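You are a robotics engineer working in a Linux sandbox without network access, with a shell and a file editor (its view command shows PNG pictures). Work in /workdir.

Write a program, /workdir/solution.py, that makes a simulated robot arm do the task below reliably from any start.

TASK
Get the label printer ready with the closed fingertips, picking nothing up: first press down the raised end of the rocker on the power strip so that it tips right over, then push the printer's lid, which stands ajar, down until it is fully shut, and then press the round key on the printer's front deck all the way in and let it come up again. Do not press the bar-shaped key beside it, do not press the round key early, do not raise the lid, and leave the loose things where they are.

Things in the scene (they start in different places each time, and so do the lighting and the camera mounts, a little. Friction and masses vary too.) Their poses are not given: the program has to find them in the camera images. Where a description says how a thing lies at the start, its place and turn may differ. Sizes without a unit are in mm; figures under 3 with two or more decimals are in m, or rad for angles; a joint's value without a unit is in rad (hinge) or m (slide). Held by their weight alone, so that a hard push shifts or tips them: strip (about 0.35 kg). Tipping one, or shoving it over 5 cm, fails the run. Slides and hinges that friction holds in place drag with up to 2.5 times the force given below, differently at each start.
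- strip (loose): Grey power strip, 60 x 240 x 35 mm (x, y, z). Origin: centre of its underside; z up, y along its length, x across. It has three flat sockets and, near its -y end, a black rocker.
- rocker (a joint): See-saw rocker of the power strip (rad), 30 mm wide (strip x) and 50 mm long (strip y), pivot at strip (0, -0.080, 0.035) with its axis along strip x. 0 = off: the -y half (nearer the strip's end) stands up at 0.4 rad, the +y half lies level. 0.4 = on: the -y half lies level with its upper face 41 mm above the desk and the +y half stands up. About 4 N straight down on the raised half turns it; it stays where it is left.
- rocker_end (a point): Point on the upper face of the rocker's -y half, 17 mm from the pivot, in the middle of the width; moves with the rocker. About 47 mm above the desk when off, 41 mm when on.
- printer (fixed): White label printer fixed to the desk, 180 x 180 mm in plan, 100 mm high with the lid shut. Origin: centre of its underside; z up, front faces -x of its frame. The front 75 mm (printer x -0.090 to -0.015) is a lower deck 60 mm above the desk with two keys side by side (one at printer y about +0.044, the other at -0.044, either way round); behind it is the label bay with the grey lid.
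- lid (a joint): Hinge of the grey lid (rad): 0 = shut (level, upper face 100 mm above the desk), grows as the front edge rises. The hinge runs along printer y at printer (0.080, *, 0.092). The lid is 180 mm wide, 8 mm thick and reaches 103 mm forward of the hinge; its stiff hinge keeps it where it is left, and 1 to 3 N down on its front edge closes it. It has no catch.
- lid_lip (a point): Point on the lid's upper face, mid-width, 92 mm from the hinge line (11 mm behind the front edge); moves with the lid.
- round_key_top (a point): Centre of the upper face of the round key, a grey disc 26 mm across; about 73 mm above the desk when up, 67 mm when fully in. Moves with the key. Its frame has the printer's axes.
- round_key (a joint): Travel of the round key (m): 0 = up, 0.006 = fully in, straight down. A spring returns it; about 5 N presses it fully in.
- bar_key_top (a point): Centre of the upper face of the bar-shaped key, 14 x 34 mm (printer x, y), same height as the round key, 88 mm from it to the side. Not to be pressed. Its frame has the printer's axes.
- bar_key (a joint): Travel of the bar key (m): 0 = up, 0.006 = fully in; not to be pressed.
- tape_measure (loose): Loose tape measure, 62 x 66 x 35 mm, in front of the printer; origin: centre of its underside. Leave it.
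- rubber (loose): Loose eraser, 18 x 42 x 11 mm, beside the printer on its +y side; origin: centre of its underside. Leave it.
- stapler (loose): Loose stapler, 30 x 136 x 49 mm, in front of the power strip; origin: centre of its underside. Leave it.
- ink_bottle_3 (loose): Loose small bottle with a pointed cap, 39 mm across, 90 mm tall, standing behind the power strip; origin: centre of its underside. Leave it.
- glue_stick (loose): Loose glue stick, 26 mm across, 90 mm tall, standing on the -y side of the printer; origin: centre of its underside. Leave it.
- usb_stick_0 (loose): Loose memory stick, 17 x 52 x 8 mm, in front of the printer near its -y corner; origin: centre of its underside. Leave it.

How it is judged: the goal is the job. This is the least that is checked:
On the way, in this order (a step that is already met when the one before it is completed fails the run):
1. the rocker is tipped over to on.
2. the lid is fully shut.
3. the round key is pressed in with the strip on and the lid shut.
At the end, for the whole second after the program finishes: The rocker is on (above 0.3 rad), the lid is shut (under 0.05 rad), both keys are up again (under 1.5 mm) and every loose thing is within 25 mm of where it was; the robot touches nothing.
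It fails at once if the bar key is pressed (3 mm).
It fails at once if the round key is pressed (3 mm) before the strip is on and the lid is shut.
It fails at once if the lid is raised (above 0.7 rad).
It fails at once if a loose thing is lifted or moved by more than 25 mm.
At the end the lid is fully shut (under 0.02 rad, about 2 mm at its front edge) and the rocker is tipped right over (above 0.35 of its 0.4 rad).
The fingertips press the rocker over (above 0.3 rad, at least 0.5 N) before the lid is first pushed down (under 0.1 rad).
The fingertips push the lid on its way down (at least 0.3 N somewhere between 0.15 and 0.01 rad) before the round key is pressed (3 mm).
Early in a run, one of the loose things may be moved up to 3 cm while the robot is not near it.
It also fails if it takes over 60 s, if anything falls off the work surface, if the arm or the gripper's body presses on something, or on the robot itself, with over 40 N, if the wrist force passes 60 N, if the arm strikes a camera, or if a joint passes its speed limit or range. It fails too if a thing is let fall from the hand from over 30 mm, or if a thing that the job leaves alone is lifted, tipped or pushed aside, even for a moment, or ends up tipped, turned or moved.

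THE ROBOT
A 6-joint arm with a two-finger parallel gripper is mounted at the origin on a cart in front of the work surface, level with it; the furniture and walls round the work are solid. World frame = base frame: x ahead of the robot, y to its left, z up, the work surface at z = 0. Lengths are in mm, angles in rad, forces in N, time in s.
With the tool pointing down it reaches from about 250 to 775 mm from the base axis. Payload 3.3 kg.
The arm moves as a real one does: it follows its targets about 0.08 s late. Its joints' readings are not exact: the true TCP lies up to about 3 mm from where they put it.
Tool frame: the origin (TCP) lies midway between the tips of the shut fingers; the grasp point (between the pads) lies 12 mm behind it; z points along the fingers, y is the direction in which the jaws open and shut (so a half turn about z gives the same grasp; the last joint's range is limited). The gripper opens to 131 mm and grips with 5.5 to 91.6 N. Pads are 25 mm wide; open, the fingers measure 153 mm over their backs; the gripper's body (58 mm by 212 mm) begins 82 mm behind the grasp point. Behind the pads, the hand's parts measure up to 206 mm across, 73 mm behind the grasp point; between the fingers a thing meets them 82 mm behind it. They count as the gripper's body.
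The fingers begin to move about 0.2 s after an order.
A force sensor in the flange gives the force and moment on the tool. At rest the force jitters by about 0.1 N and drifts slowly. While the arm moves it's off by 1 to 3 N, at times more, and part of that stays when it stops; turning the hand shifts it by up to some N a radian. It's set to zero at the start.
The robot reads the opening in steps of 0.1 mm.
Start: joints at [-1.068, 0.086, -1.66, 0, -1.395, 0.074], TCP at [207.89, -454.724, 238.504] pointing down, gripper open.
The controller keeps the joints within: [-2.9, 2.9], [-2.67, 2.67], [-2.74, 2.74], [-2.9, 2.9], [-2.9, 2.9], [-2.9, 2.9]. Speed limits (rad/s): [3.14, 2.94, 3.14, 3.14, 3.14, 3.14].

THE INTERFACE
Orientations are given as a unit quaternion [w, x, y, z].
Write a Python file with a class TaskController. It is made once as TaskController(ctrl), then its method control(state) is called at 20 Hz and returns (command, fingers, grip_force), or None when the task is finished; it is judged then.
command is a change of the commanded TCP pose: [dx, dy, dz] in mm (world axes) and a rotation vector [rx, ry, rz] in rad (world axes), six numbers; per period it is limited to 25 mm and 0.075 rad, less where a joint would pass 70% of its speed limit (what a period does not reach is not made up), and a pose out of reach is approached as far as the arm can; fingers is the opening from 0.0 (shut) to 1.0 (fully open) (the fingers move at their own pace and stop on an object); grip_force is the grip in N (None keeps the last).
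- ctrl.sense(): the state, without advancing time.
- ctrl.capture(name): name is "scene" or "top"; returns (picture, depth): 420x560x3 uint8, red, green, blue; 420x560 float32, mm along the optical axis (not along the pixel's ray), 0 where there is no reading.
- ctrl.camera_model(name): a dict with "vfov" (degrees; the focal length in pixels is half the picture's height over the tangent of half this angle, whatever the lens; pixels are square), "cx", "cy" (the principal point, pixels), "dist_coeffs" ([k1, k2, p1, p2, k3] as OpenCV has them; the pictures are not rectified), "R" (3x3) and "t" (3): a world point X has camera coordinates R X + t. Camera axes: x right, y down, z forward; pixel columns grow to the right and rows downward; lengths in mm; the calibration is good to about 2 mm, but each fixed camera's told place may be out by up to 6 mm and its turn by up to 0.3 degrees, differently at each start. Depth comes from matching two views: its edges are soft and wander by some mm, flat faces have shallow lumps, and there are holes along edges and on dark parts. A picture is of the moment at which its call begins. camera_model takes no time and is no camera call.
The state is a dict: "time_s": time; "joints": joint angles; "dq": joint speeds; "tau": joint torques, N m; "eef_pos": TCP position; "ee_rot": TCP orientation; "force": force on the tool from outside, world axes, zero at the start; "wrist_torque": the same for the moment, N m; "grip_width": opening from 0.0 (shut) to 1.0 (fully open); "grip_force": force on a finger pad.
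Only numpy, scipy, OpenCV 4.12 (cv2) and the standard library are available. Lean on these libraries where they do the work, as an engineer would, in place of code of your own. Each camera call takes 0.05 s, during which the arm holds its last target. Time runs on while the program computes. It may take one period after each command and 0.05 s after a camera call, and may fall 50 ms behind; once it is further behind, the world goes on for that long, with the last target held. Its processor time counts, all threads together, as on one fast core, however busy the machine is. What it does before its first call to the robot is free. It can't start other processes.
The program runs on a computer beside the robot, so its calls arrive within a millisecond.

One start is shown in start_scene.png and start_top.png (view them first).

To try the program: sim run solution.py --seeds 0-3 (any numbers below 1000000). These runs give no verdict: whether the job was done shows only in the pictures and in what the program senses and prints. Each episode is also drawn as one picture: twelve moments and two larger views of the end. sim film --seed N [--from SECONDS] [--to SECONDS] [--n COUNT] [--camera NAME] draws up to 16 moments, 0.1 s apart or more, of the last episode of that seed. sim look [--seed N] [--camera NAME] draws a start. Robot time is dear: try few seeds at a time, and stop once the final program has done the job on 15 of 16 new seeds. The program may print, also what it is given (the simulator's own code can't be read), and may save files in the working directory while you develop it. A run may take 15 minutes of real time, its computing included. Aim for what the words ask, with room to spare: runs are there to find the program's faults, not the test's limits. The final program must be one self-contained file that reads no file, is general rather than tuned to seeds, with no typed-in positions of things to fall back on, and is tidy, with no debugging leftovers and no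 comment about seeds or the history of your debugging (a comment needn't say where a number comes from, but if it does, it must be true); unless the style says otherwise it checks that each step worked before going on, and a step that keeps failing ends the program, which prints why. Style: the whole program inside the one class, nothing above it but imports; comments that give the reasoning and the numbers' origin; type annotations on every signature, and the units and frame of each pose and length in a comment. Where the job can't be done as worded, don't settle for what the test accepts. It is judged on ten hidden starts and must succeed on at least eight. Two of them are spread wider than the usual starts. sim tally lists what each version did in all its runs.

View /workdir/start_scene.png

View /workdir/start_top.png

```bash
cd /workdir; ls -la; sim --help; sim run --help; sim look --help; sim film --help; python3 -c "import cv2,scipy,numpy;print(cv2.__version__,scipy.__version__,numpy.__version__)"; python3 -c "import matplotlib"; nproc
```

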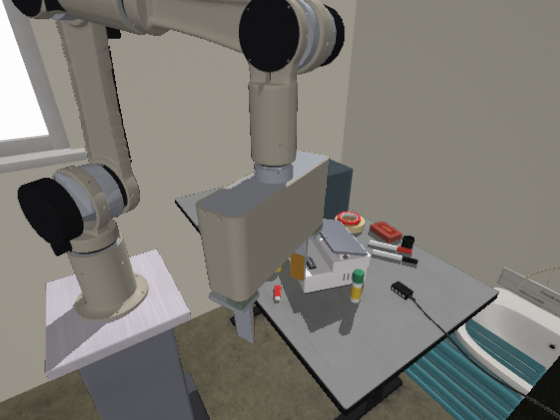

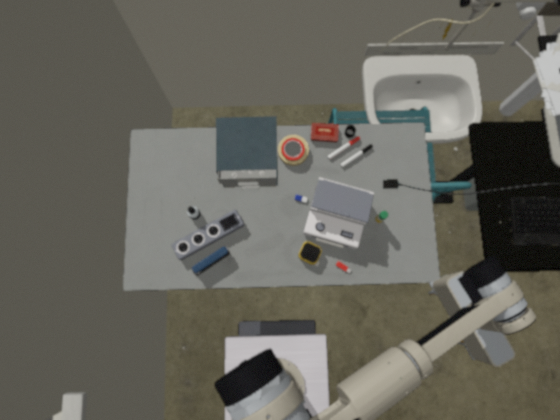

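```text
total 552
drwxr-xr-x  3 agent agent   4096 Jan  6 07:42 .
drwxr-xr-x 23 root  root    4096 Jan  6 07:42 ..
drwxr-xr-x  2 agent agent   4096 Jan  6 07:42 pics
-rw-r--r--  1 agent agent 253766 Jan  1  1970 start_scene.png
-rw-r--r--  1 agent agent 295455 Jan  1  1970 start_top.png
usage: sim [-h] {run,look,film,tally} ...

positional arguments:
  {run,look,film,tally}

options:
  -h, --help            show this help message and exit
usage: sim run [-h] [--seeds SEEDS] [--film] program

positional arguments:
  program

options:
  -h, --help     show this help message and exit
  --seeds SEEDS
  --film
usage: sim look [-h] [--seed SEED] [--camera CAMERA]

options:
  -h, --help       show this help message and exit
  --seed SEED
  --camera CAMERA
usage: sim film [-h] [--seed SEED] [--from START] [--to STOP] [--n N]
                [--camera CAMERA]

options:
  -h, --help       show this help message and exit
  --seed SEED
  --from START
  --to STOP
  --n N
  --camera CAMERA
4.12.0 1.16.1 2.3.5
4
Traceback (most recent call last):
  File "<string>", line 1, in <module>
    import matplotlib
ModuleNotFoundError: No module named 'matplotlib'
```

```bash
cd /workdir; for s in 1 2 3 4 5 6; do sim look --seed $s --camera top; done; sim look --seed 1; ls pics; sim tally
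```

```text
picture: /workdir/pics/look_1.png
picture: /workdir/pics/look_2.png
picture: /workdir/pics/look_3.png
picture: /workdir/pics/look_4.png
picture: /workdir/pics/look_5.png
picture: /workdir/pics/look_6.png
picture: /workdir/pics/look_7.png
look_1.png
look_2.png
look_3.png
look_4.png
look_5.png
look_6.png
look_7.png
no runs yet
```

```bash
cd /workdir; python3 -c "
import cv2,numpy as np
im=[cv2.imread(f'pics/look_{i}.png') for i in range(1,8)]
print([i.shape for i in im])
cv2.imwrite('m.png',np.vstack([np.hstack(im[0:3]),np.hstack(im[3:6])]))"
```

View /workdir/m.png

View /workdir/pics/look_7.png

```text
[(420, 560, 3), (420, 560, 3), (420, 560, 3), (420, 560, 3), (420, 560, 3), (420, 560, 3), (420, 560, 3)]
```

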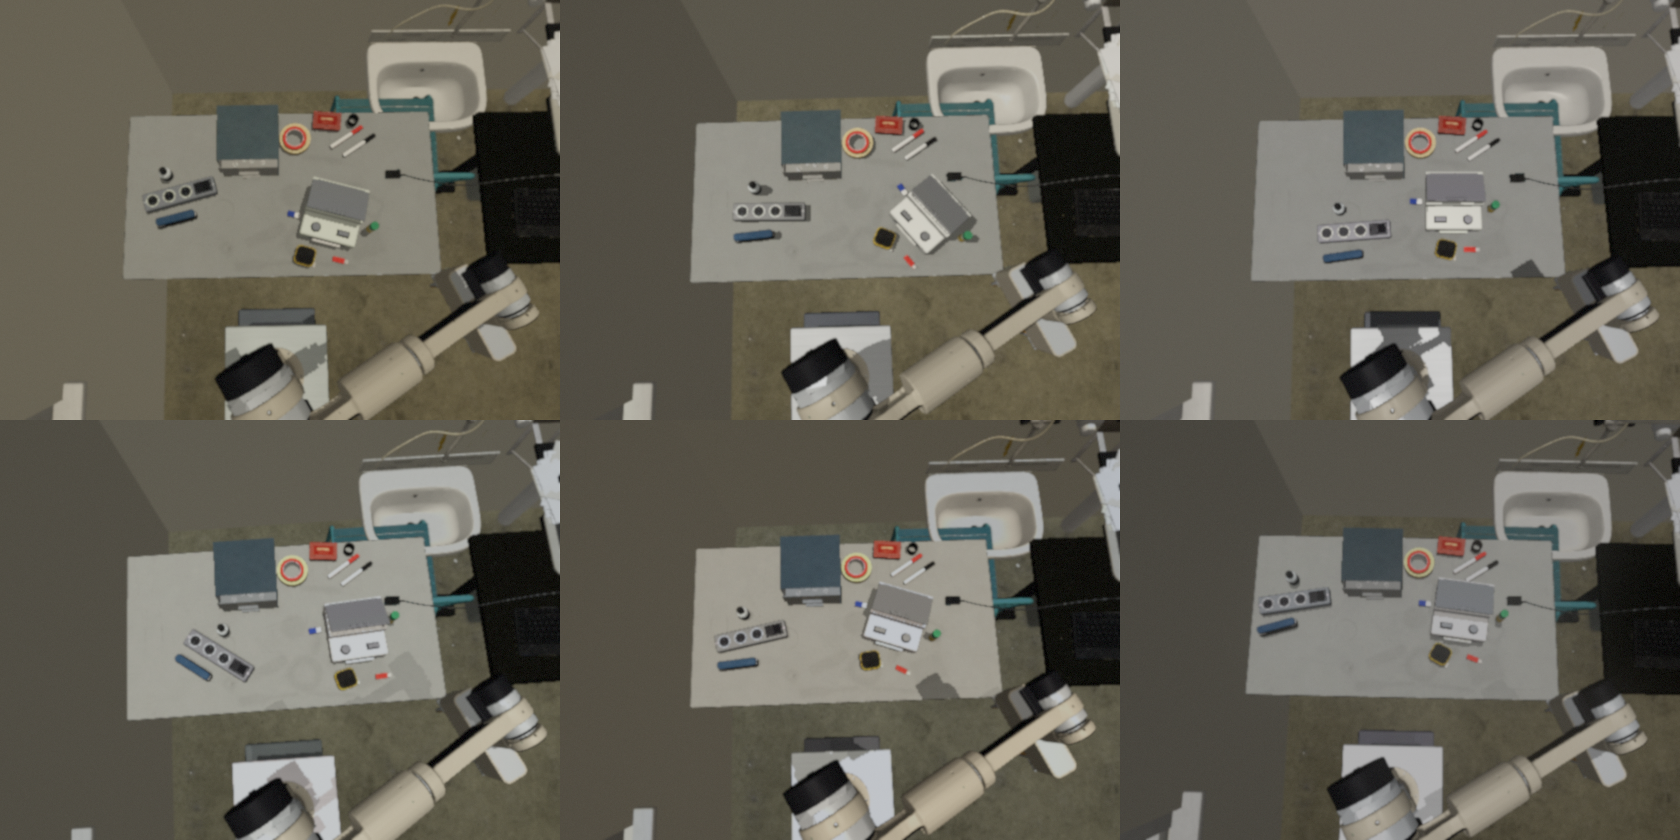

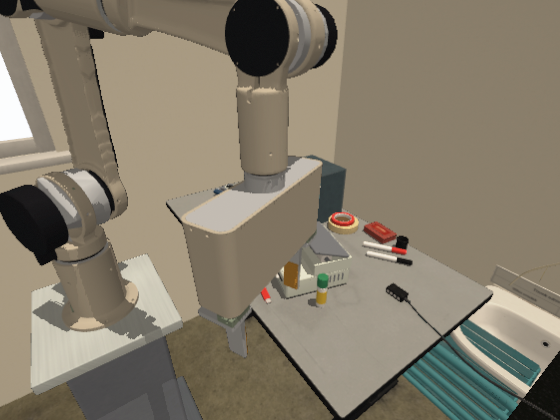

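```bash
cd /workdir; mkdir -p data; cat > cap.py <<'E'
import numpy as np, pickle, os, time
class TaskController:
    def __init__(s, ctrl):
        s.c=ctrl
    def control(s, st):
        d={'st':st,'m':{n:s.c.camera_model(n) for n in('top','scene')}}
        d['top']=[s.c.capture('top') for i in range(6)]
        d['scene']=[s.c.capture('scene')]
        n=len(os.listdir('/workdir/data'))
        key=int(abs(d['m']['top']['t'][0])*1000)
        pickle.dump(d,open(f'/workdir/data/c_{key}.pkl','wb'))
        print(key,st,d['m'])
        return None
E
sim run cap.py --seeds 0-3; ls data
```

```text
seed 0: ran (1.65 s)
  peaks (forces smoothed over 0.04 s; joint_speed as a share of its limit): {'wrist_N': 0.02, 'joint_speed': 0.0}
  printed:
    3076 {'time_s': 0.0, 'joints': array([-1.06801245e+00,  8.64900039e-02, -1.66076590e+00,  1.18259344e-04,
           -1.39520071e+00,  7.39679099e-02]), 'dq': array([ 0.00134664, -0.0007969 , -0.00334066, -0.00109412, -0.00179902,
           -0.00011779]), 'tau': array([ 4.63466361e-03, -2.85873691e+01,  2.30506573e+01, -9.82035913e-01,
            2.03809275e-03,  2.80493847e-03]), 'eef_pos': array([ 207.81507404, -454.51621737,  238.08742907]), 'ee_rot': array([-2.57143532e-04,  8.41360555e-01, -5.40474076e-01, -3.51953096e-04]), 'force': array([0., 0., 0.]), 'wrist_torque': array([-6.27189659e-05, -8.82475888e-04,  5.33818842e-04]), 'grip_force': 0.0, 'grip_width': 0.9998932764140877} {'top': {'vfov': 52.32964995101094, 'cx': 281.4782152623706, 'cy': 210.3421911850129, 'dist_coeffs': array([-0.0203256,  0.       ,  0.       ,  0.       ,  0.       ]), 'R': array([[ 0.00257157, -0.99999375,  0.00242586],
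           [-0.98064163, -0.00299676, -0.19578817],
           [ 0.19579422, -0.00187542, -0.98064321]]), 't': array([  -3.07683999,  541.56110288, 1314.27845764])}, 'scene': {'vfov': 67.61594837971472, 'cx': 279.30327892947577, 'cy': 211.01465943903884, 'dist_coeffs': array([-0.00382375,  0.        ,  0.        ,  0.        ,  0.        ]), 'R': array([[ 0.8244832 , -0.56515584, -0.02874586],
           [-0.29314608, -0.38310486, -0.87595436],
           [ 0.48403805,  0.73063639, -0.48153674]]), 't': array([-431.171242  ,  229.02374208,  814.55931333])}}
seed 1: ran (1.65 s)
  peaks (forces smoothed over 0.04 s; joint_speed as a share of its limit): {'wrist_N': 0.02, 'joint_speed': 0.0}
  printed:
    9248 {'time_s': 0.0, 'joints': array([-1.06799749e+00,  8.65037126e-02, -1.66078676e+00,  1.03369849e-04,
           -1.39519648e+00,  7.40074758e-02]), 'dq': array([-5.44474713e-04,  5.36205528e-04, -2.93731979e-03, -6.97694405e-05,
            3.46337204e-03,  2.26836889e-03]), 'tau': array([ 6.16055776e-03, -2.85965962e+01,  2.30541399e+01, -9.80990936e-01,
            9.81370974e-03,  6.54296181e-03]), 'eef_pos': array([ 207.81356625, -454.508601  ,  238.07164304]), 'ee_rot': array([-2.57924627e-04,  8.41354604e-01, -5.40483329e-01, -3.68791362e-04]), 'force': array([0., 0., 0.]), 'wrist_torque': array([0.0102284 , 0.00681854, 0.00385417]), 'grip_force': 0.0, 'grip_width': 0.9998932764140877} {'top': {'vfov': 52.32964995101094, 'cx': 281.4782152623706, 'cy': 210.3421911850129, 'dist_coeffs': array([-0.0203256,  0.       ,  0.       ,  0.       ,  0.       ]), 'R': array([[-0.01903891, -0.99981284,  0.00343656],
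           [-0.98496535,  0.01816569, -0.17179425],
           [ 0.17169967, -0.00665566, -0.98512686]]), 't': array([  -9.24823729,  508.45830453, 1322.68368359])}, 'scene': {'vfov': 67.61594837971472, 'cx': 279.30327892947577, 'cy': 211.01465943903884, 'dist_coeffs': array([-0.00382375,  0.        ,  0.        ,  0.        ,  0.        ]), 'R': array([[ 0.82462787, -0.5656693 , -0.00266731],
           [-0.2740774 , -0.39541397, -0.87665807],
           [ 0.49484386,  0.72364773, -0.48110656]]), 't': array([-449.62684127,  233.6880416 ,  788.73196942])}}
seed 2: ran (1.65 s)
  peaks (forces smoothed over 0.04 s; joint_speed as a share of its limit): {'wrist_N': 0.02, 'joint_speed': 0.0}
  printed:
    2241 {'time_s': 0.0, 'joints': array([-1.06797735e+00,  8.65042246e-02, -1.66077714e+00,  1.16864428e-04,
           -1.39521276e+00,  7.40194764e-02]), 'dq': array([-0.0008855 , -0.00117121,  0.00113699,  0.00103074,  0.00213828,
           -0.00212863]), 'tau': array([ 4.65994164e-03, -2.86027987e+01,  2.30503823e+01, -9.82176188e-01,
            2.67657521e-03, -5.07831504e-03]), 'eef_pos': array([ 207.8259725 , -454.50073181,  238.07519265]), 'ee_rot': array([-2.65466409e-04,  8.41356162e-01, -5.40480900e-01, -3.68777693e-04]), 'force': array([0., 0., 0.]), 'wrist_torque': array([-0.00015702,  0.00148596,  0.00112055]), 'grip_force': 0.0, 'grip_width': 0.9998932764140877} {'top': {'vfov': 52.32964995101094, 'cx': 281.4782152623706, 'cy': 210.3421911850129, 'dist_coeffs': array([-0.0203256,  0.       ,  0.       ,  0.       ,  0.       ]), 'R': array([[-0.02894735, -0.99954567, -0.00839658],
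           [-0.98116734,  0.03001801, -0.19081293],
           [ 0.19097829,  0.00271493, -0.98159051]]), 't': array([   2.24121556,  526.24249864, 1343.56382452])}, 'scene': {'vfov': 67.61594837971472, 'cx': 279.30327892947577, 'cy': 211.01465943903884, 'dist_coeffs': array([-0.00382375,  0.        ,  0.        ,  0.        ,  0.        ]), 'R': array([[ 0.8289324 , -0.55933486,  0.00394862],
           [-0.27085305, -0.40755979, -0.8720858 ],
           [ 0.48939729,  0.72183068, -0.48933707]]), 't': array([-442.23796142,  213.88570395,  819.02530497])}}
seed 3: ran (1.65 s)
  peaks (forces smoothed over 0.04 s; joint_speed as a share of its limit): {'wrist_N': 0.02, 'joint_speed': 0.0}
  printed:
    7119 {'time_s': 0.0, 'joints': array([-1.06799186e+00,  8.65015331e-02, -1.66079208e+00,  1.15164506e-04,
           -1.39517635e+00,  7.39995940e-02]), 'dq': array([-1.33586806e-03,  1.42050371e-03, -3.02772558e-04,  1.57510901e-03,
           -5.90082677e-05, -1.48642720e-03]), 'tau': array([-1.22938884e-03, -2.86132196e+01,  2.30487971e+01, -9.74281908e-01,
            5.99703215e-03, -1.01875023e-03]), 'eef_pos': array([ 207.82193389, -454.50960358,  238.06966654]), 'ee_rot': array([-2.58977842e-04,  8.41357698e-01, -5.40478518e-01, -3.58554575e-04]), 'force': array([0., 0., 0.]), 'wrist_torque': array([-0.00805225,  0.0012612 ,  0.00613843]), 'grip_force': 0.0, 'grip_width': 0.9998932764140877} {'top': {'vfov': 52.32964995101094, 'cx': 281.4782152623706, 'cy': 210.3421911850129, 'dist_coeffs': array([-0.0203256,  0.       ,  0.       ,  0.       ,  0.       ]), 'R': array([[-0.01230963, -0.99991155, -0.00503684],
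           [-0.98383564,  0.01301138, -0.1786005 ],
           [ 0.17865024,  0.00275691, -0.98390878]]), 't': array([  -7.11997126,  523.41201678, 1342.33307906])}, 'scene': {'vfov': 67.61594837971472, 'cx': 279.30327892947577, 'cy': 211.01465943903884, 'dist_coeffs': array([-0.00382375,  0.        ,  0.        ,  0.        ,  0.        ]), 'R': array([[ 0.84452187, -0.5349915 ,  0.02380957],
           [-0.2397442 , -0.41746133, -0.876498  ],
           [ 0.47885856,  0.73451353, -0.48081634]]), 't': array([-437.937735  ,  219.20993325,  812.68490491])}}
4 run
c_2241.pkl
c_3076.pkl
c_7119.pkl
c_9248.pkl
```

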